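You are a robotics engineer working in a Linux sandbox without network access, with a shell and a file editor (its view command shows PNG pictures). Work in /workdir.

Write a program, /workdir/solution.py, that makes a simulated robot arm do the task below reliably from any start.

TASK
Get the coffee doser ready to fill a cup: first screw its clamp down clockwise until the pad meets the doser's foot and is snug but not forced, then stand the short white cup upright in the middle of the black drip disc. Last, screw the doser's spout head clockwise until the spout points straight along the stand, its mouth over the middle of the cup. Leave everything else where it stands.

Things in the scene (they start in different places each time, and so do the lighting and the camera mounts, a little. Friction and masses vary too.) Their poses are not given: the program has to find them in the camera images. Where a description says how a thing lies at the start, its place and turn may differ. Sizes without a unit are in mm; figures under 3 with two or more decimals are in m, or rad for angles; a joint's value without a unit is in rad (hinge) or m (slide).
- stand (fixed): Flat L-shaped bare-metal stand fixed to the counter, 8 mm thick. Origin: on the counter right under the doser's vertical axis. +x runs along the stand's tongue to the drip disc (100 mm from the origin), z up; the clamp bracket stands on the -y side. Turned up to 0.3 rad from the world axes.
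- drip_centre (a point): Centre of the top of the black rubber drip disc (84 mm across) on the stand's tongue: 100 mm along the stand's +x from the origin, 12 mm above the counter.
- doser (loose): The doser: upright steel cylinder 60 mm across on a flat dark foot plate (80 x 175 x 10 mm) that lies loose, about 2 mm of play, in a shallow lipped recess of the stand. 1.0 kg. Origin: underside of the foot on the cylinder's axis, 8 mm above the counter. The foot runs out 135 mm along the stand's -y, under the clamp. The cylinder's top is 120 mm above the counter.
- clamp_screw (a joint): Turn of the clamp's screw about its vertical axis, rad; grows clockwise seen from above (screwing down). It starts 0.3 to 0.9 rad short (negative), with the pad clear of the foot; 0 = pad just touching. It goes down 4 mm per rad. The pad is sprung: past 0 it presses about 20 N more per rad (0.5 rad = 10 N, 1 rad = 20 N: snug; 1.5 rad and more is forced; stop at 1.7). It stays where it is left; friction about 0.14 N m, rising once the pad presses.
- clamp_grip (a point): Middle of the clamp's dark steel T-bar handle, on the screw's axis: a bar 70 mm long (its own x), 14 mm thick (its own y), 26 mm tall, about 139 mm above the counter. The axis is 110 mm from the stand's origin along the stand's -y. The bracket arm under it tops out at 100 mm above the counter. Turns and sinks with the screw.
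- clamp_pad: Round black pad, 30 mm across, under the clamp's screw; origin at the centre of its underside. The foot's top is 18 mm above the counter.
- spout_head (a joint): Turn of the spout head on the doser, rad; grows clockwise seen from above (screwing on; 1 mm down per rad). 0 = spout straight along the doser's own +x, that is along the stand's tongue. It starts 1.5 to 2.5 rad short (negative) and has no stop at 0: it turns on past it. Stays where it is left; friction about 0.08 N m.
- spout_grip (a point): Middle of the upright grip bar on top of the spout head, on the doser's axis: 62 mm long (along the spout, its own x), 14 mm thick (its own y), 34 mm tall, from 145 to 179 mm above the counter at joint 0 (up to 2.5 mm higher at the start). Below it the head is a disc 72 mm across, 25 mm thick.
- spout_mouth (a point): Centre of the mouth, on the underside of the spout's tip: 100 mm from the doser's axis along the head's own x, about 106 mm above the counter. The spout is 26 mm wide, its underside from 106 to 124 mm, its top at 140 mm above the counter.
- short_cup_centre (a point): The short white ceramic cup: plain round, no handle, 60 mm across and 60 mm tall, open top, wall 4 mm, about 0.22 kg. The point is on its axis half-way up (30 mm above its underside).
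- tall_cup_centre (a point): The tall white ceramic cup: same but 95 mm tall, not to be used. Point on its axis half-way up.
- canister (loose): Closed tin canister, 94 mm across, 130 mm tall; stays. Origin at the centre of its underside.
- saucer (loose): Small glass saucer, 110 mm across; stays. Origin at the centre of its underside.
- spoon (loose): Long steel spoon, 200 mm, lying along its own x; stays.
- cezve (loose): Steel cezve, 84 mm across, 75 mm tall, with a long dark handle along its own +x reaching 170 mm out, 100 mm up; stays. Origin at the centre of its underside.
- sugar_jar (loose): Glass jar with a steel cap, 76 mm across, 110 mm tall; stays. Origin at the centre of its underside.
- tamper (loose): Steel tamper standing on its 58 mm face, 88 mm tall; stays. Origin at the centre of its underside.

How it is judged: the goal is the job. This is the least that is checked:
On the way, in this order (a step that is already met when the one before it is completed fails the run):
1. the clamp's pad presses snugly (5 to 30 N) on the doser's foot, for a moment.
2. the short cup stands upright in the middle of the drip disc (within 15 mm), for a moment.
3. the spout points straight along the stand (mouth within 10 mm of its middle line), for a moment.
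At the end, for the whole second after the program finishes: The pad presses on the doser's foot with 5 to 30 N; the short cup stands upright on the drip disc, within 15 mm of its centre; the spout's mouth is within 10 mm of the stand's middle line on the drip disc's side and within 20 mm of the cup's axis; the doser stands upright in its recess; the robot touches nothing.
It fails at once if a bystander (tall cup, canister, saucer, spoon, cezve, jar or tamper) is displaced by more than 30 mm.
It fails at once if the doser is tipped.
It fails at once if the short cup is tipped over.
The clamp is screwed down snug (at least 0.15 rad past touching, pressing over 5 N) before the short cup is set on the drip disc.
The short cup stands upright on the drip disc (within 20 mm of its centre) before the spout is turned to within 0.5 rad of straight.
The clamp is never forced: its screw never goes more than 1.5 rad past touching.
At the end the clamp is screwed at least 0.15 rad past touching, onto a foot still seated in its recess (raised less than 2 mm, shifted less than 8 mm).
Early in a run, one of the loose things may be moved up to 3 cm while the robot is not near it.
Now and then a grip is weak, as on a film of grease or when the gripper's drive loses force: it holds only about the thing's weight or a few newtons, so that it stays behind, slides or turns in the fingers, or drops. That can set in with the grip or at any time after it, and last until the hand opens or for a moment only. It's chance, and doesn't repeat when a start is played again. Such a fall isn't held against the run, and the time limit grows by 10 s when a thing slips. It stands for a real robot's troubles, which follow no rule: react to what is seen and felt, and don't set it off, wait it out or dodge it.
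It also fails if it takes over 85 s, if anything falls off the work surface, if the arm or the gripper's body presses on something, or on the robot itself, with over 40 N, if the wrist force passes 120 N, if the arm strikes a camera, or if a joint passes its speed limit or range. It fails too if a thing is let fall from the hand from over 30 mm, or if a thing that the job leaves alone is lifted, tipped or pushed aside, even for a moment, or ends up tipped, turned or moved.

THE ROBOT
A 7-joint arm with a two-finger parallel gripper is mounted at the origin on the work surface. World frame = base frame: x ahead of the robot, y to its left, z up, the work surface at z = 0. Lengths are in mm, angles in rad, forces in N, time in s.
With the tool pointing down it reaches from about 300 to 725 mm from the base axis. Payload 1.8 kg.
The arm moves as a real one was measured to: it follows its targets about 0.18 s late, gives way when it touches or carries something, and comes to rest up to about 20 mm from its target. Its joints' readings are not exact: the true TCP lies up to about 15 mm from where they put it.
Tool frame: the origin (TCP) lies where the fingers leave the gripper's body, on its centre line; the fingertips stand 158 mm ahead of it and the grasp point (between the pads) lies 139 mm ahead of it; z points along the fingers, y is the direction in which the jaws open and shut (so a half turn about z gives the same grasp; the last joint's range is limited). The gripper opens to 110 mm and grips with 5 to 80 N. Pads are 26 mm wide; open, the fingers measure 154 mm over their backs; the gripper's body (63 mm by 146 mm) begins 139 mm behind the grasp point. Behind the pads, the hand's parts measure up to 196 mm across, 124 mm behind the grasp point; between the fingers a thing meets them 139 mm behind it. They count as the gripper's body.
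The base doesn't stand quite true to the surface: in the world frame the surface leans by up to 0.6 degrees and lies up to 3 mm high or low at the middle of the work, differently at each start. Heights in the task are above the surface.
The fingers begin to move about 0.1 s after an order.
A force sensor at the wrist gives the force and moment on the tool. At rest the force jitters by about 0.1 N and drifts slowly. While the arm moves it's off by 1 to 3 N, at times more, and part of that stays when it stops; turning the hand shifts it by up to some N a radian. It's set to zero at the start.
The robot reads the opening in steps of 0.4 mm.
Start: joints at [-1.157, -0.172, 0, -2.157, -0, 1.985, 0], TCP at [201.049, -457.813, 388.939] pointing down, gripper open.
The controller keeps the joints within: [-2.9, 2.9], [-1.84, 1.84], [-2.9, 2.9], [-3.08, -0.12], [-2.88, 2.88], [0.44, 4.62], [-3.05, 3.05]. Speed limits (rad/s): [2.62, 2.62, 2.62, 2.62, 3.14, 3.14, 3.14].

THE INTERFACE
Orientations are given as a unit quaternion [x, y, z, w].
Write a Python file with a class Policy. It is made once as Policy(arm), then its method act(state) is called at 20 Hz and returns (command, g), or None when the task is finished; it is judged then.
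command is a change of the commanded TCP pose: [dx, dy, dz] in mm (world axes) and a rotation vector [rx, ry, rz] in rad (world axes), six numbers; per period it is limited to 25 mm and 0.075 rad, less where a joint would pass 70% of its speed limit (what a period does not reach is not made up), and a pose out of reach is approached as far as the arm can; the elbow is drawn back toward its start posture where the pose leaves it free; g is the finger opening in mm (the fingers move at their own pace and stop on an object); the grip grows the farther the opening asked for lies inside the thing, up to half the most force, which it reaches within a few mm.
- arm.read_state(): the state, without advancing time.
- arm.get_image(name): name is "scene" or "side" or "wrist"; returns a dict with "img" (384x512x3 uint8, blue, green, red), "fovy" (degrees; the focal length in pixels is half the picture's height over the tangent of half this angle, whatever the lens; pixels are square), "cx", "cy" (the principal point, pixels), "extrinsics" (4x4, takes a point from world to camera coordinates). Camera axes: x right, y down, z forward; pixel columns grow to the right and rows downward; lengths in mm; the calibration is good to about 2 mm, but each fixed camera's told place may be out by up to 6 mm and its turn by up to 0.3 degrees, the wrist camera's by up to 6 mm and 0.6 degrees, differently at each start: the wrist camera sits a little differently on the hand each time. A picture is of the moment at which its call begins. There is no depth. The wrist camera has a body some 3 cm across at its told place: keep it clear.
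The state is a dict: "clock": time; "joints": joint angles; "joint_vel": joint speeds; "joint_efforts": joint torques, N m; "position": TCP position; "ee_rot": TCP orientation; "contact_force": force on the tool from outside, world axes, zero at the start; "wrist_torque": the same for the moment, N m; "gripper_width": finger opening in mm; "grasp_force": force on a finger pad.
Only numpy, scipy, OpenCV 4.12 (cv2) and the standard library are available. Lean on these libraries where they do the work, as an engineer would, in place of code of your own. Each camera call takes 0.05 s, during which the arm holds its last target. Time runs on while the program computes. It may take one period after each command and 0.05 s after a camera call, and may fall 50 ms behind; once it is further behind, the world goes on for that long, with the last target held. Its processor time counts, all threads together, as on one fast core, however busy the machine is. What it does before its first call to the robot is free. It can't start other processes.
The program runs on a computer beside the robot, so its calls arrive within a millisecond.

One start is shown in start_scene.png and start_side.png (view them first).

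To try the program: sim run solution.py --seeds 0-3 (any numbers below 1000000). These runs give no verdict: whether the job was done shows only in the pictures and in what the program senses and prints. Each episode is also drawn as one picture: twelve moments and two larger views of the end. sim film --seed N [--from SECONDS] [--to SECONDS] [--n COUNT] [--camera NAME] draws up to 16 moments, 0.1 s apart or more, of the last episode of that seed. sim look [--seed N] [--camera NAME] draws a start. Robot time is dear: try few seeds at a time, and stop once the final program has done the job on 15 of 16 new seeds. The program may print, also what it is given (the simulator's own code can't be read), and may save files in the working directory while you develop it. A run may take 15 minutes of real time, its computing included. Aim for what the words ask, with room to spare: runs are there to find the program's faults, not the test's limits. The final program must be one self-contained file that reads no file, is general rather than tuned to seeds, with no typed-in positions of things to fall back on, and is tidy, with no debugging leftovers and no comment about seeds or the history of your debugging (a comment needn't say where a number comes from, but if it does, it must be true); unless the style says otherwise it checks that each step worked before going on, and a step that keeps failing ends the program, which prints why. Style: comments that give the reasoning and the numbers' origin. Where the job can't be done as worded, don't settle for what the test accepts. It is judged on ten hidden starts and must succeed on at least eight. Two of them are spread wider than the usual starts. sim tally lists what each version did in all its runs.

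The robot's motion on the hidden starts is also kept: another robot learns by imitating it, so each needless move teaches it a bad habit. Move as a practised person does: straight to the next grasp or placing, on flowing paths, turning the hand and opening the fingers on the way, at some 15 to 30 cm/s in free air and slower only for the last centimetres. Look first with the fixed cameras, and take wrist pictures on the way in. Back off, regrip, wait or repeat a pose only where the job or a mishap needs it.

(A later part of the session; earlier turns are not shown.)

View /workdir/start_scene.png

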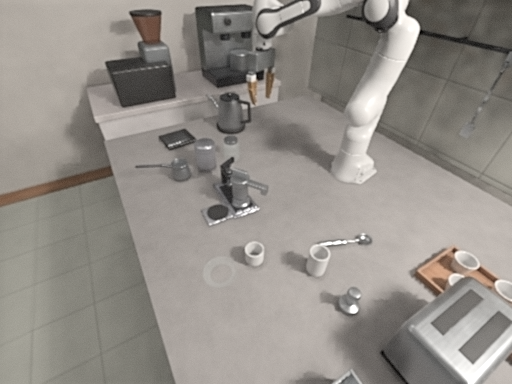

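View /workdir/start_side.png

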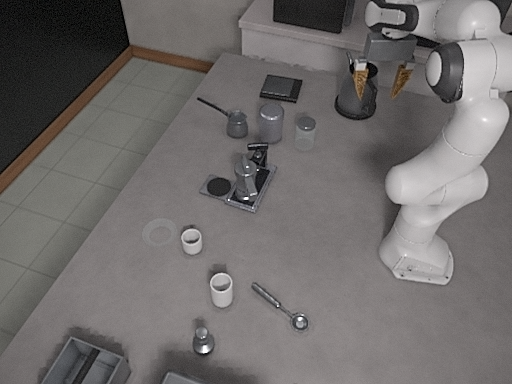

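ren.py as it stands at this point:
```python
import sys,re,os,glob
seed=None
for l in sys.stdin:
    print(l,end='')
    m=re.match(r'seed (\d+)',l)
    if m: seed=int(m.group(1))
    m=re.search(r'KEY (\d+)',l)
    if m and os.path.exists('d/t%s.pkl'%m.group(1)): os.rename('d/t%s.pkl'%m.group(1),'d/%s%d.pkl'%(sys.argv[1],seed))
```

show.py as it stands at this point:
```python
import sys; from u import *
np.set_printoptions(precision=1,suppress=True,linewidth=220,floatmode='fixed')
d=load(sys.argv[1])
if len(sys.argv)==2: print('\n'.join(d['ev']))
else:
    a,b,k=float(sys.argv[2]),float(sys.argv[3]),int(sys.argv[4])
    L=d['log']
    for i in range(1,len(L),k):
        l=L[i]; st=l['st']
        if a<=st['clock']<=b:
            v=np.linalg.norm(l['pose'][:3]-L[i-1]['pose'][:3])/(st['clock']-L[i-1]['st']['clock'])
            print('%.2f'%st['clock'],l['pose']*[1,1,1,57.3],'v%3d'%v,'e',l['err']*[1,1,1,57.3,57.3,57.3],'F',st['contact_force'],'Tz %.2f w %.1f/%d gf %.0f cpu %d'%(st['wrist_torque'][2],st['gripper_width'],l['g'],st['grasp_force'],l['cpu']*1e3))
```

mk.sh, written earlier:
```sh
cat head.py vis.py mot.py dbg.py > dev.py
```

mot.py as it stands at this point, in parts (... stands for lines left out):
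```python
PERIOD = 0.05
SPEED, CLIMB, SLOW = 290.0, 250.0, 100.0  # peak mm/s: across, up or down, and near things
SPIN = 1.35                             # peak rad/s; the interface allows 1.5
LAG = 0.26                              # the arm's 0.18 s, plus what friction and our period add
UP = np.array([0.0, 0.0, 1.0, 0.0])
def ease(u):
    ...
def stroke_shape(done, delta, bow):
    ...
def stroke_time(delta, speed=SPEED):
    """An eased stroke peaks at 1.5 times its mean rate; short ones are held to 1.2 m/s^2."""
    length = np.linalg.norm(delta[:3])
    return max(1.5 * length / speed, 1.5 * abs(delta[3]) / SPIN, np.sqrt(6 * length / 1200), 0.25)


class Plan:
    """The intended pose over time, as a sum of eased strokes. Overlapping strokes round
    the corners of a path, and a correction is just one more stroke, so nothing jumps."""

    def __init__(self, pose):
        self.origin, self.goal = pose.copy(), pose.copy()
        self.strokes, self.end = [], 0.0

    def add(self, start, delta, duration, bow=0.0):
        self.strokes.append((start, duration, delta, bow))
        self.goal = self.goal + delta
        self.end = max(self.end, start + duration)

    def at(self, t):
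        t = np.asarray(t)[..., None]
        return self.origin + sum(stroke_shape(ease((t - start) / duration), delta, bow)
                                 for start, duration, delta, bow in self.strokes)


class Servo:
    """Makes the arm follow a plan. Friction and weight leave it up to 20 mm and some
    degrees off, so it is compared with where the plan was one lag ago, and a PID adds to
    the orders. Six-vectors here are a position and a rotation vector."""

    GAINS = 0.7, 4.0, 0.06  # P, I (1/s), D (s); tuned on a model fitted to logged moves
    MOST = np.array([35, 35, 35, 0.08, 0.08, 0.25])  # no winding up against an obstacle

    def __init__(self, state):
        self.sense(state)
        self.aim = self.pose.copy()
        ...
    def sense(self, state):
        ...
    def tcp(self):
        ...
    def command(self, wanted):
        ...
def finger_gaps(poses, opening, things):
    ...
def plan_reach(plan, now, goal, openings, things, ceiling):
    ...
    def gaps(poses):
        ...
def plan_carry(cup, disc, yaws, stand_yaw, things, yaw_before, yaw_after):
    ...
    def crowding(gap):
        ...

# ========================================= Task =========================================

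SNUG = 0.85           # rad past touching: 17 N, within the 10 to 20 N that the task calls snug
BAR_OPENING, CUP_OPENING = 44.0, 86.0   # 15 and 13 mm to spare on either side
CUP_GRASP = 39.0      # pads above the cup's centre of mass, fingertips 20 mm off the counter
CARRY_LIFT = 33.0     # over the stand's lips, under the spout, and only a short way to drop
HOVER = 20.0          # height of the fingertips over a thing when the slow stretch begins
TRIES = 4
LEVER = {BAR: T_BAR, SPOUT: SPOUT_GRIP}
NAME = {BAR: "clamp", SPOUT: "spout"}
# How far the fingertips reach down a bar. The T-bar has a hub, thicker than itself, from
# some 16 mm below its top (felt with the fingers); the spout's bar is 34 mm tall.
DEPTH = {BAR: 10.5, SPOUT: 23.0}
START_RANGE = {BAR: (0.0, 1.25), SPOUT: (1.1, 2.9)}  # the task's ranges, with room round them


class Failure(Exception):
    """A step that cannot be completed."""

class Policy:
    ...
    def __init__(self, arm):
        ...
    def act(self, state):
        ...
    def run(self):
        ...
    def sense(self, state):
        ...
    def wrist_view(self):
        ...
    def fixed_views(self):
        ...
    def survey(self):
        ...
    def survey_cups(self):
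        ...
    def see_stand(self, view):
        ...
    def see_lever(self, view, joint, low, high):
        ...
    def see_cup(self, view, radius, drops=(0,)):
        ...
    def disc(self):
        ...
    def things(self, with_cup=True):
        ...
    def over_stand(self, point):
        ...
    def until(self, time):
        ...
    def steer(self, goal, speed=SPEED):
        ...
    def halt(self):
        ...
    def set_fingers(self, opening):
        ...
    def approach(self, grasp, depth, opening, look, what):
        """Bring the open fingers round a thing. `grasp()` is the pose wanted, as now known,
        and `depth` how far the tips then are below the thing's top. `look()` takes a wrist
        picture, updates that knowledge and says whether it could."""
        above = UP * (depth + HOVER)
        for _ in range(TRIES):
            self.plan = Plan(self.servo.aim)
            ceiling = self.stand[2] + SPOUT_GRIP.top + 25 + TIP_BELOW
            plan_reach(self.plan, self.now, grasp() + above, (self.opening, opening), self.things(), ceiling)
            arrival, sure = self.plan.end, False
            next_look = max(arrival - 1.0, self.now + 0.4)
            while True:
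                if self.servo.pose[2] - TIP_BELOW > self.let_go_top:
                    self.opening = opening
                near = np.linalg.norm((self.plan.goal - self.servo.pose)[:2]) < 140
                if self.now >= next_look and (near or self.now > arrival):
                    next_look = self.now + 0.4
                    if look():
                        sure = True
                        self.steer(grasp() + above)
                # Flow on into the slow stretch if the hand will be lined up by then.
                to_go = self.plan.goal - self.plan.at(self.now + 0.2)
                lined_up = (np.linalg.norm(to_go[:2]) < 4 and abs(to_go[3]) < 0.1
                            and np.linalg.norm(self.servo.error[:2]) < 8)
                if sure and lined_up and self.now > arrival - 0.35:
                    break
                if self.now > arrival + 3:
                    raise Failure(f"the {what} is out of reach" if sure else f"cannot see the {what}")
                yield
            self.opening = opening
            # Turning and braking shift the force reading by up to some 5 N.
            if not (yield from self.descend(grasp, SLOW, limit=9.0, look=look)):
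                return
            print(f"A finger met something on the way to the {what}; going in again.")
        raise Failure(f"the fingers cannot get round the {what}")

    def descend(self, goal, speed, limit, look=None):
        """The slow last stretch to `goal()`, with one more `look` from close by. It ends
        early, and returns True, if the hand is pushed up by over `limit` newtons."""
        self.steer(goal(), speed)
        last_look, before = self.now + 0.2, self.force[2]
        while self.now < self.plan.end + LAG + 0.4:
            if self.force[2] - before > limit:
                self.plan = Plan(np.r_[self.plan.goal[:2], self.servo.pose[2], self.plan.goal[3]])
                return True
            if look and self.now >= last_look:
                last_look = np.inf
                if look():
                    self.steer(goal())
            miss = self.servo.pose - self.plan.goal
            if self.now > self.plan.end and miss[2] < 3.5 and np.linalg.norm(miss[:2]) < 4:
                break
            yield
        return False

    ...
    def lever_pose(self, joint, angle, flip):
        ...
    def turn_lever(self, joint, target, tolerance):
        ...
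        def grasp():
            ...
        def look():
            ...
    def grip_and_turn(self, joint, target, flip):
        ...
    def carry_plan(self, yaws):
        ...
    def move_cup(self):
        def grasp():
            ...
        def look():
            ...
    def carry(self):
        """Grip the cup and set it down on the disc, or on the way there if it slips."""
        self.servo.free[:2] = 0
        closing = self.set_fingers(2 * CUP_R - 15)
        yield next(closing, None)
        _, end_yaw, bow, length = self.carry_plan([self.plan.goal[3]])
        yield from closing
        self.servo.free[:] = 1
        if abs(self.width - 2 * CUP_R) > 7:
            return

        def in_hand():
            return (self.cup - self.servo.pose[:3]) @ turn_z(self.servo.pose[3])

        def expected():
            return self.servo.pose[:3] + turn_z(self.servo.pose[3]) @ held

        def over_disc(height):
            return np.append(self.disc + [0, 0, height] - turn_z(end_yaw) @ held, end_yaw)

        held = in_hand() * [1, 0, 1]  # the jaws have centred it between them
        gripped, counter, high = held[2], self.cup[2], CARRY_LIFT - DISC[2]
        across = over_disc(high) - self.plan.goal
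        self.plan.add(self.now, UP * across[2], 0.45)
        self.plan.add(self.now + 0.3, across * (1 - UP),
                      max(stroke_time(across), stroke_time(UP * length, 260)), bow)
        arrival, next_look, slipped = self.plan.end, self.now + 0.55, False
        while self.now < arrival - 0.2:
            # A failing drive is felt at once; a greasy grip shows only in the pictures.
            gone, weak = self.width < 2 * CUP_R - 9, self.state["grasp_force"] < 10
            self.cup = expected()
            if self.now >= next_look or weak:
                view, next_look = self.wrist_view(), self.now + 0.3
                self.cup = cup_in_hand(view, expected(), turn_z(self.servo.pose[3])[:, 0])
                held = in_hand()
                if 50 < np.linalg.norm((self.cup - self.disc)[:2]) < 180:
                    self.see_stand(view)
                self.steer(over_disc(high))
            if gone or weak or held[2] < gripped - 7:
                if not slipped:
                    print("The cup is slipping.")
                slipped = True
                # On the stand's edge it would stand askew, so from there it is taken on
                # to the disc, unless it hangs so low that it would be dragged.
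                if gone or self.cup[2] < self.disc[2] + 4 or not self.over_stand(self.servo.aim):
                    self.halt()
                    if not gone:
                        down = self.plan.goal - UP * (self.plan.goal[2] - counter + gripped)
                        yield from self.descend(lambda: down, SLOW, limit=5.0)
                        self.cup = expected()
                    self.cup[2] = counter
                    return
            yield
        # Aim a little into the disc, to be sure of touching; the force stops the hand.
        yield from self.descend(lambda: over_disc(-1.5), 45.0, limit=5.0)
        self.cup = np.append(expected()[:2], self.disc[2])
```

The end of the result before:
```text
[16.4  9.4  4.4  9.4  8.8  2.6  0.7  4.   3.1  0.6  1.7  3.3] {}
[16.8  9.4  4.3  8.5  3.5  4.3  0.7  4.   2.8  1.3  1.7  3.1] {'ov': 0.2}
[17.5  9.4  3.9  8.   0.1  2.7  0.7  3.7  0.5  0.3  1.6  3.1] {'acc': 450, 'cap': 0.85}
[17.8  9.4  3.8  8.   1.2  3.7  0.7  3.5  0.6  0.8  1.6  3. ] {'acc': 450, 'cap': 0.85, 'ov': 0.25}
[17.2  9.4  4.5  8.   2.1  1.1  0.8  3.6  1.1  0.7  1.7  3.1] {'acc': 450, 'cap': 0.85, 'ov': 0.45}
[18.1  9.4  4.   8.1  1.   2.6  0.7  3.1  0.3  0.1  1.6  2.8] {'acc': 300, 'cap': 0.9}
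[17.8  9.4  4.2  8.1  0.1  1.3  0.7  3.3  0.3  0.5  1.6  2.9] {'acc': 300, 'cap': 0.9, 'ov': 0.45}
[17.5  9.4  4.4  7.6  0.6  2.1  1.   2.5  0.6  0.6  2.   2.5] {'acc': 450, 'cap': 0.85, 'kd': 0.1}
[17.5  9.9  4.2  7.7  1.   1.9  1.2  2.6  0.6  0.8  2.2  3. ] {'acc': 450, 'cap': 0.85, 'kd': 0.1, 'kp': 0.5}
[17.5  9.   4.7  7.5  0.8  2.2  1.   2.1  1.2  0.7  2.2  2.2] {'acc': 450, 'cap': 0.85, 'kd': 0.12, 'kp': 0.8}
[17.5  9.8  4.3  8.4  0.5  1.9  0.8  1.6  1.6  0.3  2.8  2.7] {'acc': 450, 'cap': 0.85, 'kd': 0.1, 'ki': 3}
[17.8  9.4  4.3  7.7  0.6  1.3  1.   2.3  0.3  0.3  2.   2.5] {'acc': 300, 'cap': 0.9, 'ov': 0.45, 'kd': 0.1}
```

```bash
cd /workdir; python3 - <<'E'
def rep(a,b):
    global s
    assert a in s,a
    s=s.replace(a,b)
s=open('mot.py').read()
rep('''"""An eased stroke peaks at 1.5 times its mean rate; short ones are held to 1.2 m/s^2."""''','''"""An eased stroke peaks at 1.5 times its mean rate. Strokes quicker than some 0.85 s
    set the soft arm swinging, so those are held to 0.4 m/s^2."""''')
rep("    return max(1.5 * length / speed, 1.5 * abs(delta[3]) / SPIN, np.sqrt(6 * length / 1200), 0.25)","    gentle = np.clip(np.sqrt(6 * length / 400), 0.25, 0.85)\n    return max(1.5 * length / speed, 1.5 * abs(delta[3]) / SPIN, gentle)")
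rep("GAINS = 0.7, 4.0, 0.06","GAINS = 0.7, 4.0, 0.08")
rep("self.now > arrival - 0.35:","self.now > arrival - 0.42:")
rep("last_look, before = self.now + 0.2,","last_look, before = self.now + 0.3,")
rep("""        self.plan.add(self.now, UP * across[2], 0.45)
        self.plan.add(self.now + 0.3, across * (1 - UP),
                      max(stroke_time(across), stroke_time(UP * length, 260)), bow)
        arrival, next_look, slipped = self.plan.end, self.now + 0.55, False
        while self.now < arrival - 0.2:
""","""        lift_time = stroke_time(UP * across[2])
        self.plan.add(self.now, UP * across[2], lift_time)
        self.plan.add(self.now + lift_time / 2, across * (1 - UP),
                      stroke_time(np.array([length, 0, 0, across[3]]), CARRY_SPEED), bow)
        arrival, next_look, slipped = self.plan.end, self.now + lift_time, False
        # Watch the cup until it is over the disc, where a drop would do no harm.
        while self.now < arrival - 0.2 or (self.now < arrival + 1
                                           and np.linalg.norm((self.plan.goal - self.servo.pose)[:2]) > 30):
""")
rep("self.wrist_view(), self.now + 0.3","self.wrist_view(), self.now + 0.25")
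rep("HOVER = 20.0 ","CARRY_SPEED = 220.0   # peak mm/s; the hand must be able to stop if the cup slips\nHOVER = 20.0 ")
rep("BAR: 10.5, SPOUT","BAR: 11.5, SPOUT")
open('mot.py','w').write(s)
E
sh mk.sh; sim run dev.py --seeds 8,12,22,23 | python3 ren.py r; python3 summ.py 8 12 22 23; python3 show.py r8 0 20 3 | cut -c1-125
```

View /workdir/pics/a.png

```text
seed 8: ran (20.65 s)
  peaks (forces smoothed over 0.04 s; joint_speed as a share of its limit): {'wrist_N': 10.21, 'joint_speed': 0.45}
  printed:
    Done: clamp snug, cup on the drip disc, spout over the cup.
    KEY 4176778 t=19.2
seed 12: ran (22.85 s)
  peaks (forces smoothed over 0.04 s; joint_speed as a share of its limit): {'wrist_N': 9.8, 'joint_speed': 0.44}
  printed:
    Done: clamp snug, cup on the drip disc, spout over the cup.
    KEY 4485714 t=21.4
seed 22: ran (21.85 s)
  peaks (forces smoothed over 0.04 s; joint_speed as a share of its limit): {'wrist_N': 9.57, 'joint_speed': 0.44}
  printed:
    Done: clamp snug, cup on the drip disc, spout over the cup.
    KEY 4352609 t=20.4
seed 23: ran (21.8 s)
  peaks (forces smoothed over 0.04 s; joint_speed as a share of its limit): {'wrist_N': 11.35, 'joint_speed': 0.44}
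  printed:
    Done: clamp snug, cup on the drip disc, spout over the cup.
    KEY 4113661 t=20.4
seed 8 drawn, picture: /workdir/pics/film_49_8.png
seed 12 drawn, picture: /workdir/pics/film_49_12.png
seed 22 drawn, picture: /workdir/pics/film_49_22.png
seed 23 drawn, picture: /workdir/pics/film_49_23.png
4 run
8 T 19.1 bar -0.82 spout 0.004 cup [-1.   0.   2.7] vmax 344 Fz max 13 w [11.7 58.2 12.1] emax [7.5 5.  7.7] q7 -2.09 0.59 cpu 127 miss []
12 T 21.4 bar -0.82 spout 0.004 cup [-1.1  1.1  2.7] vmax 309 Fz max 6 w [11.7 58.2 11.7] emax [8.5 5.7 9.5] q7 -1.45 1.39 cpu 162 miss ['16.10   lever spout Fa']
22 T 20.4 bar -0.82 spout 0.004 cup [1.  1.6 1.6] vmax 338 Fz max 8 w [11.7 57.8 12.1] emax [10.2  7.2 10.3] q7 -1.94 0.67 cpu 108 miss []
23 T 20.3 bar -0.82 spout 0.004 cup [-1.   1.5  2.9] vmax 314 Fz max 8 w [11.7 57.8 11.7] emax [9.8 6.3 8.2] q7 -1.84 0.82 cpu 109 miss ['1.85   lever spout Fal']
0.20 [ 200.8 -457.3  245.0  -66.3] v  0 e [ 0.0 -0.0  0.0 -0.5 -0.2 -0.0] F [ 0.1 -0.1 -0.1] Tz 0.00 w 110.4/44 gf 0 cpu 2
0.35 [ 200.9 -457.4  245.0  -66.3] v  0 e [-0.0  0.1 -0.0 -0.5 -0.2 -0.0] F [ 0.1 -0.1 -0.0] Tz 0.00 w 84.7/44 gf 0 cpu 1
0.50 [ 202.5 -456.5  244.5  -66.0] v 25 e [-0.5  0.6  0.5 -0.5 -0.2  0.1] F [-0.2 -0.5 -0.2] Tz -0.01 w 46.5/44 gf 0 cpu 1
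0.65 [ 209.7 -450.0  243.1  -63.7] v 88 e [-1.5  1.9  1.9 -0.4 -0.3 -0.1] F [ 0.2 -0.8  0.2] Tz -0.01 w 44.2/44 gf 0 cpu 0
0.80 [ 221.7 -434.7  243.7  -59.7] v147 e [-2.3  0.6  1.3 -0.3 -0.4 -0.2] F [ 0.6 -0.1 -0.6] Tz -0.01 w 43.8/44 gf 0 cpu 1
0.95 [ 237.2 -414.3  245.8  -54.3] v184 e [-2.2 -0.4 -0.8  0.1 -0.4 -0.3] F [0.9 0.5 0.1] Tz -0.01 w 43.8/44 gf 0 cpu 0
1.10 [ 255.8 -388.8  246.0  -47.8] v219 e [-1.7 -1.9 -1.0  0.1 -0.2 -0.3] F [ 1.0  0.1 -0.0] Tz -0.01 w 43.8/44 gf 0 cpu 1
1.25 [ 277.6 -361.1  245.3  -40.2] v246 e [-1.4 -2.0 -0.3  0.2 -0.2 -0.3] F [ 2.0  0.6 -1.6] Tz -0.02 w 43.8/44 gf 0 cpu 1
1.40 [ 302.7 -330.1  245.2  -31.9] v270 e [-2.1 -2.5 -0.2  0.2 -0.1 -0.2] F [ 1.5 -1.4 -0.7] Tz -0.04 w 43.8/44 gf 0 cpu 1
1.55 [ 327.4 -298.1  245.4  -23.1] v271 e [-0.9 -2.1 -0.4  0.3 -0.1 -0.1] F [ 3.1 -0.1  0.5] Tz -0.03 w 43.8/44 gf 0 cpu 1
1.70 [ 353.3 -264.4  245.4  -14.0] v287 e [ 0.1 -2.1 -0.4  0.3  0.0 -0.0] F [ 3.2  0.3 -0.0] Tz -0.05 w 43.8/44 gf 0 cpu 2
1.85 [ 377.9 -230.1  245.0   -4.8] v276 e [ 2.6 -2.4 -0.0  0.5  0.1  0.0] F [ 3.9  0.2 -0.5] Tz -0.06 w 43.8/44 gf 0 cpu 1
2.00 [ 400.7 -196.5  244.7    4.2] v267 e [ 6.5 -2.7  0.3  0.7  0.3  0.1] F [ 4.4  1.2 -0.7] Tz -0.05 w 43.8/44 gf 0 cpu 1
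2.15 [ 426.8 -166.6  246.1   12.9] v266 e [ 6.1 -0.7 -1.1  0.6  0.4  0.2] F [ 5.8  0.1 -0.2] Tz -0.03 w 43.8/44 gf 0 cpu 1
2.35 [ 460.7 -129.8  243.8   22.8] v222 e [3.3 1.5 1.0 0.0 0.3 1.0] F [7.4 1.3 0.6] Tz -0.03 w 43.8/44 gf 0 cpu 0
2.50 [ 481.3 -105.2  238.0   31.9] v226 e [ 0.9 -0.7  2.3 -0.5  0.2 -1.5] F [ 6.7  1.4 -0.6] Tz -0.05 w 43.8/44 gf 0 cpu 1
2.65 [500.8 -86.2 228.7  41.8] v163 e [ 1.1 -0.4 -0.2 -0.3  0.2  0.6] F [ 6.7  2.9 -0.7] Tz -0.03 w 43.8/44 gf 0 cpu 1
2.80 [514.4 -75.1 213.1  51.1] v158 e [ 1.6  0.2  1.5 -0.3 -0.0  1.6] F [7.6 2.5 0.2] Tz -0.00 w 43.8/44 gf 0 cpu 1
3.00 [525.4 -66.3 190.6  56.3] v108 e [ 0.3  2.9  2.4 -0.3 -0.3  0.4] F [ 6.6  2.8 -1.1] Tz -0.00 w 43.8/44 gf 0 cpu 1
3.15 [530.5 -61.2 180.1  57.1] v 79 e [-3.4 -0.4 -2.4 -0.3 -0.2  0.0] F [6.7 4.4 0.1] Tz -0.01 w 43.8/44 gf 0 cpu 0
3.30 [531.5 -61.1 169.2  57.4] v 82 e [-3.3  0.8 -1.7 -0.2 -0.1 -0.3] F [ 6.8  4.0 -0.6] Tz -0.01 w 43.8/44 gf 0 cpu 1
3.45 [527.6 -62.0 161.9  57.3] v 25 e [ 0.8  2.0 -0.2 -0.2 -0.5 -0.2] F [ 5.7  3.3 -0.9] Tz -0.00 w 43.8/0 gf 0 cpu 1
3.60 [530.3 -60.0 162.2  57.6] v 21 e [-1.8 -0.0 -0.9 -0.1 -0.0 -0.5] F [-10.3  13.6  12.9] Tz 0.02 w 18.1/0 gf 13 cpu 0
3.75 [526.9 -58.0 161.6  57.7] v  2 e [ 1.5 -2.0 -0.4  0.0 -0.5 -0.5] F [3.3 5.9 2.2] Tz -0.05 w 11.7/0 gf 40 cpu 1
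3.90 [526.9 -57.9 161.6  57.5] v  0 e [ 1.5 -2.1 -0.4  0.0 -0.5 -0.4] F [3.1 4.9 2.6] Tz 0.04 w 11.7/0 gf 40 cpu 1
4.05 [526.9 -57.9 161.6  56.0] v  0 e [ 1.5 -2.1 -0.4  0.0 -0.6  0.4] F [3.4 4.9 0.3] Tz 0.15 w 11.7/0 gf 40 cpu 1
4.20 [526.8 -57.8 161.3  52.4] v  1 e [ 1.7 -2.1 -0.4  0.0 -0.6  0.4] F [ 3.8  4.2 -0.9] Tz 0.15 w 11.7/0 gf 40 cpu 0
4.35 [526.7 -57.7 160.9  45.7] v  3 e [ 1.8 -2.3 -0.4  0.0 -0.5  0.6] F [ 4.0  3.7 -1.3] Tz 0.16 w 11.7/0 gf 40 cpu 1
4.50 [526.5 -57.5 160.3  37.3] v  4 e [ 1.9 -2.4 -0.5  0.0 -0.5  0.4] F [ 4.1  2.5 -0.8] Tz 0.14 w 11.7/0 gf 40 cpu 1
4.65 [526.4 -57.3 159.7  27.1] v  5 e [ 2.0 -2.7 -0.5  0.0 -0.5  0.4] F [ 3.9  2.5 -1.0] Tz 0.17 w 11.7/0 gf 40 cpu 0
4.80 [526.3 -57.0 158.9  16.2] v  5 e [ 2.2 -2.9 -0.6  0.0 -0.5  0.1] F [ 3.7  2.2 -1.8] Tz 0.15 w 11.7/0 gf 40 cpu 1
4.95 [526.2 -56.8 158.2   4.8] v  5 e [ 2.2 -3.2 -0.6  0.1 -0.4 -0.0] F [ 2.5  2.0 -1.6] Tz 0.16 w 11.7/0 gf 40 cpu 1
5.10 [526.2 -56.5 157.4  -6.3] v  5 e [ 2.2 -3.5 -0.7  0.1 -0.4 -0.3] F [ 1.7  1.4 -2.0] Tz 0.19 w 11.7/0 gf 40 cpu 1
5.25 [526.2 -56.2 156.7 -16.7] v  4 e [ 2.2 -3.8 -0.7  0.1 -0.4 -0.5] F [ 1.8  1.4 -2.3] Tz 0.22 w 11.7/0 gf 40 cpu 1
5.40 [526.3 -56.0 156.1 -25.6] v  3 e [ 2.1 -4.0 -0.8  0.1 -0.3 -0.7] F [ 0.6  0.3 -2.1] Tz 0.27 w 11.7/0 gf 40 cpu 1
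5.55 [526.4 -55.8 155.7 -32.7] v  3 e [ 2.0 -4.1 -0.8  0.1 -0.3 -0.9] F [ 0.1  0.9 -1.9] Tz 0.28 w 11.7/0 gf 40 cpu 2
5.80 [527.1 -56.1 155.5 -38.8] v  4 e [ 1.3 -3.9 -1.0  0.1 -0.2 -0.8] F [ 2.2  0.7 -0.2] Tz -0.04 w 20.8/44 gf 0 cpu 104
6.00 [530.2 -60.0 156.5 -40.1] v 17 e [-1.8  0.1 -2.0  0.2  0.4  0.4] F [ 2.0 -0.9  0.1] Tz -0.03 w 43.5/44 gf 0 cpu 15
6.15 [530.3 -60.3 156.5 -40.1] v  5 e [-1.9  0.3 -2.0  0.2  0.4  0.4] F [ 1.9 -0.9 -0.1] Tz -0.03 w 43.8/44 gf 0 cpu 1
6.30 [530.4 -59.5 156.5 -40.0] v  1 e [-2.0 -0.4 -1.5  0.2  0.4  0.3] F [ 1.8 -0.4 -0.1] Tz -0.02 w 43.8/44 gf 0 cpu 1
6.45 [533.0 -60.9 159.4 -40.1] v 48 e [-4.5  0.9  3.7  0.3  0.7  0.4] F [ 2.2 -0.5 -0.9] Tz -0.04 w 43.8/44 gf 0 cpu 1
6.60 [533.3 -60.7 173.4 -40.1] v126 e [-4.8  0.7  4.7  0.3  0.3  0.4] F [ 2.3 -1.1 -0.8] Tz -0.01 w 43.8/86 gf 0 cpu 1
6.75 [536.1 -53.2 197.4 -39.2] v181 e [-4.6 -0.4 -1.7  0.4  0.5  0.2] F [ 2.1 -0.6  0.9] Tz -0.03 w 53.3/86 gf 0 cpu 0
6.90 [540.9 -36.5 214.9 -36.9] v164 e [-0.8  0.3 -3.6  0.5  0.7  0.1] F [ 1.4 -1.4  1.0] Tz -0.04 w 83.9/86 gf 0 cpu 1
7.05 [549.0  -8.5 223.5 -33.6] v233 e [ 3.7 -1.4 -2.9  0.4  0.6  0.0] F [ 2.3 -0.0  0.1] Tz -0.04 w 85.8/86 gf 0 cpu 1
7.20 [566.7  27.2 225.8 -29.5] v269 e [ 2.0 -4.3 -4.2 -0.0  0.7 -0.0] F [ 1.4 -0.3  0.9] Tz -0.03 w 86.2/86 gf 0 cpu 0
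7.35 [583.6  63.6 221.5 -25.1] v270 e [ 3.1 -3.7  0.2 -0.4  0.0  0.0] F [ 2.3 -0.5 -1.9] Tz -0.04 w 86.2/86 gf 0 cpu 1
7.50 [604.4  99.9 219.2 -20.3] v285 e [ 1.1 -1.1  2.5 -0.2  0.0  0.0] F [3.5 0.3 2.0] Tz -0.07 w 86.2/86 gf 0 cpu 0
7.70 [628.8 151.2 214.8 -14.2] v273 e [ 1.4 -1.6  0.4 -0.3  0.1  0.1] F [4.0 1.5 0.8] Tz -0.04 w 86.2/86 gf 0 cpu 1
7.85 [643.1 178.5 196.1 -10.4] v251 e [ 2.7  3.0 -1.6 -0.0 -0.1  0.2] F [ 3.3 -0.1  1.5] Tz -0.07 w 86.2/86 gf 0 cpu 0
8.00 [657.1 208.9 161.7  -6.6] v344 e [ 5.8  4.6 -0.1  0.2 -1.0  0.2] F [4.9 1.7 1.2] Tz -0.05 w 86.2/86 gf 0 cpu 1
8.20 [674.9 239.5 109.7  -3.3] v276 e [ 2.5  0.7  6.5 -0.0 -0.7  0.1] F [ 4.3 -0.1 -0.8] Tz -0.05 w 86.2/86 gf 0 cpu 1
8.35 [680.1 245.3  83.1  -2.7] v148 e [ 0.2  1.1  3.5  0.0 -0.8  0.2] F [ 4.7  0.9 -1.7] Tz -0.05 w 86.2/86 gf 0 cpu 1
8.50 [685.7 245.2  69.6  -2.6] v 78 e [-5.8  2.2 -0.6 -0.1 -0.2  0.1] F [ 4.6 -0.0 -0.6] Tz -0.06 w 86.2/86 gf 0 cpu 1
8.65 [683.3 245.6  58.4  -2.4] v 82 e [-3.9  2.3 -3.1  0.2 -0.1 -0.1] F [ 4.4  0.3 -0.0] Tz -0.04 w 86.2/86 gf 0 cpu 1
8.80 [681.3 247.5  47.7  -2.0] v 67 e [-1.9  0.5 -3.8  0.3  0.1 -0.4] F [ 4.2  1.2 -0.0] Tz -0.05 w 86.2/86 gf 0 cpu 1
8.95 [680.7 245.6  40.4  -2.2] v 39 e [-1.3  2.3 -1.5  0.5  0.0 -0.2] F [ 5.2 -0.2 -0.6] Tz -0.04 w 86.2/45 gf 0 cpu 5
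9.10 [681.6 245.8  39.1  -2.6] v 20 e [-2.2  2.2 -0.4  0.1  0.1  0.1] F [ 5.0 -1.1  0.5] Tz -0.05 w 60.1/45 gf 3 cpu 1
9.25 [681.8 245.9  39.0  -2.6] v  0 e [-2.4  2.1 -0.2  0.2  0.2  0.1] F [ 4.2 -0.2  2.7] Tz -0.07 w 58.2/45 gf 40 cpu 0
9.40 [681.7 245.9  39.1  -2.6] v  0 e [-2.3  2.0 -0.3  0.2  0.2  0.1] F [ 5.1 -0.5  1.8] Tz -0.04 w 58.2/45 gf 40 cpu 1
9.55 [681.7 246.1  39.3  -2.5] v  4 e [-2.2  1.8  1.0  0.0  0.1  0.1] F [ 4.3 -0.2 -1.3] Tz -0.05 w 58.2/45 gf 40 cpu 0
9.70 [681.3 248.9  41.1  -2.5] v 33 e [-1.9 -1.0  6.6 -0.2  0.2  0.0] F [ 3.8 -0.3 -2.8] Tz -0.04 w 58.2/45 gf 40 cpu 1
9.85 [684.0 249.6  52.0  -2.4] v 98 e [-4.8 -2.2  5.8 -0.3  0.7 -0.1] F [ 4.8  1.1 -2.6] Tz -0.05 w 58.2/45 gf 40 cpu 1
10.05 [681.0 234.3  70.7  -2.4] v123 e [-7.5 -2.2 -1.7  0.1  0.6 -0.0] F [ 6.5  1.5 -0.8] Tz -0.05 w 58.2/45 gf 40 cpu 0
10.25 [662.1 200.1  70.2  -2.3] v232 e [ 0.4  1.0  0.9  0.3 -0.8 -0.2] F [ 5.6  0.6 -1.4] Tz -0.05 w 58.2/45 gf 40 cpu 0
10.45 [651.9 156.5  69.1  -2.5] v223 e [-2.9  5.0  2.1  0.2 -0.2  0.0] F [ 5.4 -0.3 -2.4] Tz -0.05 w 58.2/45 gf 40 cpu 41
10.60 [636.2 127.4  72.1  -2.5] v205 e [ 0.7  2.0 -0.6  0.2 -0.7  0.0] F [ 5.1  0.8 -1.4] Tz -0.05 w 58.2/45 gf 40 cpu 0
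10.80 [621.9  93.7  73.3  -2.5] v178 e [ 1.9  0.7 -1.4 -0.0  0.0  0.0] F [ 4.0 -0.3 -1.7] Tz -0.05 w 58.2/45 gf 40 cpu 2
10.95 [611.5  73.9  72.5  -2.6] v114 e [ 5.4  2.1 -0.2  0.2 -0.6  0.1] F [ 3.1 -1.1 -2.3] Tz -0.03 w 58.2/45 gf 40 cpu 0
11.10 [611.5  69.6  73.1  -2.5] v 12 e [ 1.6 -1.9 -0.3 -0.1  0.0  0.1] F [ 4.7 -0.3 -1.8] Tz -0.05 w 58.2/45 gf 40 cpu 0
11.25 [608.8  69.2  70.5  -2.5] v 36 e [ 4.0 -1.9 -1.0 -0.0 -0.1  0.0] F [ 4.4  0.3 -1.9] Tz -0.05 w 58.2/45 gf 40 cpu 1
11.40 [608.2  69.2  67.1  -2.5] v 27 e [ 4.5 -1.9 -3.7 -0.1  0.1 -0.0] F [ 4.4 -0.1 -2.0] Tz -0.04 w 58.2/45 gf 40 cpu 0
11.55 [609.1  68.9  60.7  -2.5] v 56 e [ 3.6 -1.6 -3.8 -0.1  0.1 -0.0] F [ 4.8  0.0 -1.6] Tz -0.03 w 58.2/45 gf 40 cpu 1
11.70 [608.4  67.8  51.8  -2.5] v 52 e [ 4.3 -0.4  0.1 -0.0 -0.1 -0.0] F [ 4.1 -0.3 -2.3] Tz -0.05 w 58.2/45 gf 40 cpu 0
11.85 [610.8  67.9  51.8  -2.5] v  7 e [ 1.9 -0.5 -1.2 -0.1  0.2  0.0] F [ 4.6  0.0 -1.8] Tz -0.04 w 58.2/86 gf 40 cpu 0
12.05 [612.3  68.0  53.0  -2.5] v 12 e [ 0.5 -0.7 -2.4 -0.1  0.4  0.0] F [ 4.6 -0.3 -0.3] Tz -0.06 w 85.0/86 gf 0 cpu 45
12.20 [613.0  68.1  53.5  -2.4] v  2 e [-0.2 -0.7 -2.9 -0.1  0.4 -0.1] F [ 4.1 -0.1 -0.1] Tz -0.04 w 85.8/86 gf 0 cpu 0
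12.35 [615.5  68.4  55.7  -1.3] v 40 e [-3.2 -1.0 -1.2 -0.1  0.7 -0.7] F [ 4.5  0.6 -0.3] Tz -0.04 w 86.2/86 gf 0 cpu 1
12.50 [616.1  68.1  68.9   1.4] v129 e [-6.2 -1.1  5.6 -0.1  0.5 -0.5] F [ 5.5  0.1 -1.9] Tz -0.06 w 86.2/86 gf 0 cpu 0
12.65 [611.6  66.0 104.0   6.7] v284 e [-5.8  0.5  2.0  0.0  0.0 -0.6] F [ 4.4  0.3 -0.9] Tz -0.05 w 86.2/44 gf 0 cpu 1
12.80 [605.3  64.7 149.9  13.6] v302 e [-5.3  1.1 -6.9 -0.0  0.6 -0.4] F [ 6.5 -0.2  2.2] Tz -0.05 w 76.7/44 gf 0 cpu 1
12.95 [591.3  64.2 184.2  22.3] v212 e [ 1.6  0.8 -5.6  0.1  0.1 -0.5] F [5.5 1.1 0.8] Tz -0.06 w 46.1/44 gf 0 cpu 1
13.10 [584.9  63.8 206.1  32.1] v129 e [-0.1  0.2  0.5  0.0  0.4 -0.3] F [6.4 2.4 0.2] Tz -0.06 w 44.2/44 gf 0 cpu 0
13.25 [576.5  62.1 218.7  42.9] v 86 e [-0.5  0.8  1.7  0.0 -0.1 -0.2] F [6.4 2.7 0.1] Tz -0.03 w 43.8/44 gf 0 cpu 1
13.40 [570.8  62.0 223.0  54.1] v 55 e [-4.1 -0.2 -1.9 -0.1 -0.1 -0.1] F [6.5 3.5 0.7] Tz -0.01 w 43.8/44 gf 0 cpu 0
13.60 [551.4  60.3 216.9  69.3] v 98 e [ 2.8 -0.0  4.2  0.1 -1.2  0.2] F [ 6.5  4.4 -1.0] Tz 0.02 w 43.8/44 gf 0 cpu 0
13.75 [544.8  59.4 220.1  78.4] v 43 e [ 1.3 -0.3  1.1  0.1 -0.8  1.1] F [6.4 5.7 0.2] Tz 0.01 w 43.8/44 gf 0 cpu 1
13.95 [533.4  55.3 223.2  92.7] v 81 e [ 2.3 -0.9 -1.9  0.0 -0.5  0.8] F [5.5 5.9 0.0] Tz 0.01 w 43.8/44 gf 0 cpu 59
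14.10 [525.8  51.1 220.7 100.6] v 43 e [ 2.2  0.5  0.6  0.1 -0.5  3.0] F [ 4.6  7.0 -0.8] Tz 0.02 w 43.8/44 gf 0 cpu 1
14.25 [521.7  49.3 220.7 111.4] v 30 e [ 0.1  1.8  0.7  0.0 -0.2  0.1] F [5.7 7.0 0.2] Tz 0.07 w 43.8/44 gf 0 cpu 1
14.45 [515.2  50.5 220.0 120.1] v 37 e [ 0.2  0.2 -0.1 -0.0  0.1 -0.1] F [4.7 7.7 0.8] Tz 0.07 w 43.8/44 gf 0 cpu 57
14.60 [511.7  51.2 213.4 123.7] v 56 e [ 1.0 -0.8 -1.1 -0.0  0.2 -0.3] F [4.6 8.1 0.3] Tz 0.08 w 43.8/44 gf 0 cpu 0
14.75 [510.0  49.9 202.5 124.5] v 80 e [ 2.2  0.5 -1.7 -0.1  0.4 -0.1] F [ 4.2  7.5 -0.4] Tz 0.07 w 43.8/44 gf 0 cpu 0
14.90 [509.0  50.0 190.4 125.0] v 77 e [ 3.9  0.7 -1.3 -0.0  0.1 -0.4] F [ 3.1  7.0 -0.7] Tz 0.09 w 43.8/44 gf 0 cpu 0
15.05 [511.9  50.9 181.3 125.1] v 55 e [ 1.1 -0.2 -0.6 -0.1  0.1 -0.4] F [ 4.2  7.5 -0.3] Tz 0.07 w 43.8/0 gf 0 cpu 1
15.20 [512.2  50.6 177.1 125.1] v 15 e [ 0.8  0.1  1.2 -0.1 -0.2 -0.4] F [ 4.1  7.6 -0.3] Tz 0.08 w 34.8/0 gf 0 cpu 0
15.35 [512.2  50.3 177.0 125.0] v  1 e [ 0.8  0.3  1.3 -0.1 -0.2 -0.3] F [3.1 7.2 1.7] Tz 0.13 w 11.7/0 gf 40 cpu 0
15.50 [512.2  50.3 177.0 125.0] v  0 e [ 0.8  0.3  1.3 -0.1 -0.2 -0.3] F [3.1 7.5 2.0] Tz 0.15 w 11.7/0 gf 40 cpu 0
15.65 [512.2  50.3 177.0 124.8] v  0 e [ 0.8  0.4  1.3 -0.1 -0.2 -0.2] F [3.2 8.0 1.8] Tz 0.17 w 11.7/0 gf 40 cpu 0
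15.80 [512.2  50.2 177.0 122.2] v  0 e [ 0.8  0.4  1.3 -0.1 -0.2  0.2] F [3.0 6.7 0.9] Tz 0.18 w 11.7/0 gf 40 cpu 0
15.95 [512.1  50.1 176.9 117.3] v  1 e [ 0.9  0.5  1.3 -0.1 -0.2  0.2] F [3.4 6.0 0.5] Tz 0.19 w 11.7/0 gf 40 cpu 0
16.10 [512.0  50.1 176.8 110.2] v  1 e [ 1.0  0.5  1.3 -0.1 -0.2  0.4] F [2.4 5.8 0.1] Tz 0.20 w 11.7/0 gf 40 cpu 0
16.25 [511.8  50.1 176.6 101.5] v  1 e [ 1.2  0.6  1.3 -0.1 -0.2  0.3] F [2.9 4.5 1.5] Tz 0.19 w 12.1/0 gf 40 cpu 0
16.40 [511.6  50.0 176.4  91.5] v  1 e [ 1.4  0.6  1.3 -0.1 -0.2  0.3] F [3.3 4.1 0.8] Tz 0.19 w 12.1/0 gf 40 cpu 0
16.55 [511.4  50.0 176.2  80.7] v  2 e [ 1.6  0.6  1.3 -0.1 -0.3  0.1] F [2.3 4.3 2.1] Tz 0.18 w 12.1/0 gf 40 cpu 1
16.70 [511.2  50.3 176.1  69.3] v  2 e [ 1.8  0.3  1.2 -0.0 -0.3  0.0] F [1.1 4.0 3.4] Tz 0.16 w 12.1/0 gf 40 cpu 1
16.85 [510.8  50.6 176.0  57.9] v  4 e [ 2.2  0.0  1.1 -0.0 -0.3 -0.1] F [1.1 2.8 3.0] Tz 0.16 w 12.1/0 gf 40 cpu 0
17.00 [510.4  51.0 175.8  46.8] v  3 e [ 2.6 -0.4  1.1 -0.0 -0.3 -0.2] F [1.1 2.0 3.9] Tz 0.16 w 12.1/0 gf 40 cpu 1
17.15 [510.0  51.4 175.6  36.4] v  3 e [ 3.0 -0.8  1.1  0.0 -0.3 -0.4] F [0.6 2.3 3.4] Tz 0.13 w 12.1/0 gf 40 cpu 0
17.30 [509.7  51.9 175.5  27.2] v  3 e [ 3.3 -1.2  1.1  0.0 -0.4 -0.5] F [0.1 1.5 3.4] Tz 0.08 w 12.1/0 gf 40 cpu 0
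17.45 [509.4  52.3 175.3  19.5] v  2 e [ 3.5 -1.6  1.1  0.0 -0.4 -0.6] F [-0.3  1.2  3.7] Tz 0.09 w 12.1/0 gf 40 cpu 0
17.60 [509.3  52.6 175.2  13.9] v  2 e [ 3.7 -1.9  1.2  0.0 -0.4 -0.8] F [-1.1  1.1  3.3] Tz 0.08 w 12.1/0 gf 40 cpu 0
17.75 [509.2  52.7 175.1  10.6] v  1 e [ 3.8 -2.1  1.2  0.0 -0.4 -0.9] F [-0.8  1.6  3.0] Tz 0.05 w 12.1/0 gf 40 cpu 1
17.90 [509.2  52.8 175.1   9.2] v  0 e [ 3.8 -2.2  1.2  0.0 -0.4 -0.3] F [-0.8  1.1  3.2] Tz 0.06 w 12.1/44 gf 40 cpu 0
18.10 [512.0  51.7 175.7   8.8] v 15 e [ 0.9 -1.1  0.6 -0.1  0.1  0.2] F [5.2 0.5 0.0] Tz -0.05 w 43.1/44 gf 0 cpu 46
18.25 [512.3  51.4 175.7   8.7] v  0 e [ 0.7 -0.8  0.6 -0.1  0.1  0.2] F [ 5.1  0.7 -0.2] Tz -0.07 w 43.8/44 gf 0 cpu 2
18.40 [512.7  51.4 176.1   8.7] v 10 e [ 0.3 -0.8  1.9 -0.1  0.1  0.2] F [ 5.2  0.6 -0.6] Tz -0.05 w 43.8/44 gf 0 cpu 0
18.55 [517.4  51.9 182.0   8.7] v 71 e [-4.5 -1.2  4.6 -0.1  0.8  0.2] F [ 5.6  0.2 -0.4] Tz -0.05 w 43.8/44 gf 0 cpu 0
18.70 [516.5  51.3 196.7   8.7] v117 e [-3.5 -0.7  2.8 -0.1  0.4  0.3] F [ 5.4  0.4 -0.5] Tz -0.05 w 43.8/44 gf 0 cpu 1
18.85 [516.4  50.8 214.7   8.6] v113 e [-3.4 -0.1 -1.5 -0.1  0.7  0.3] F [5.7 0.7 1.1] Tz -0.04 w 43.8/44 gf 0 cpu 1
19.00 [513.9  50.5 225.2   8.6] v 59 e [-0.9  0.1 -1.0 -0.0  0.5  0.3] F [4.6 0.4 1.2] Tz -0.04 w 43.8/44 gf 0 cpu 1
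19.15 [512.9  50.3 228.6   8.6] v 19 e [0.1 0.3 0.6 0.0 0.2 0.3] F [ 5.0  0.4 -0.1] Tz -0.04 w 43.8/44 gf 0 cpu 1
```

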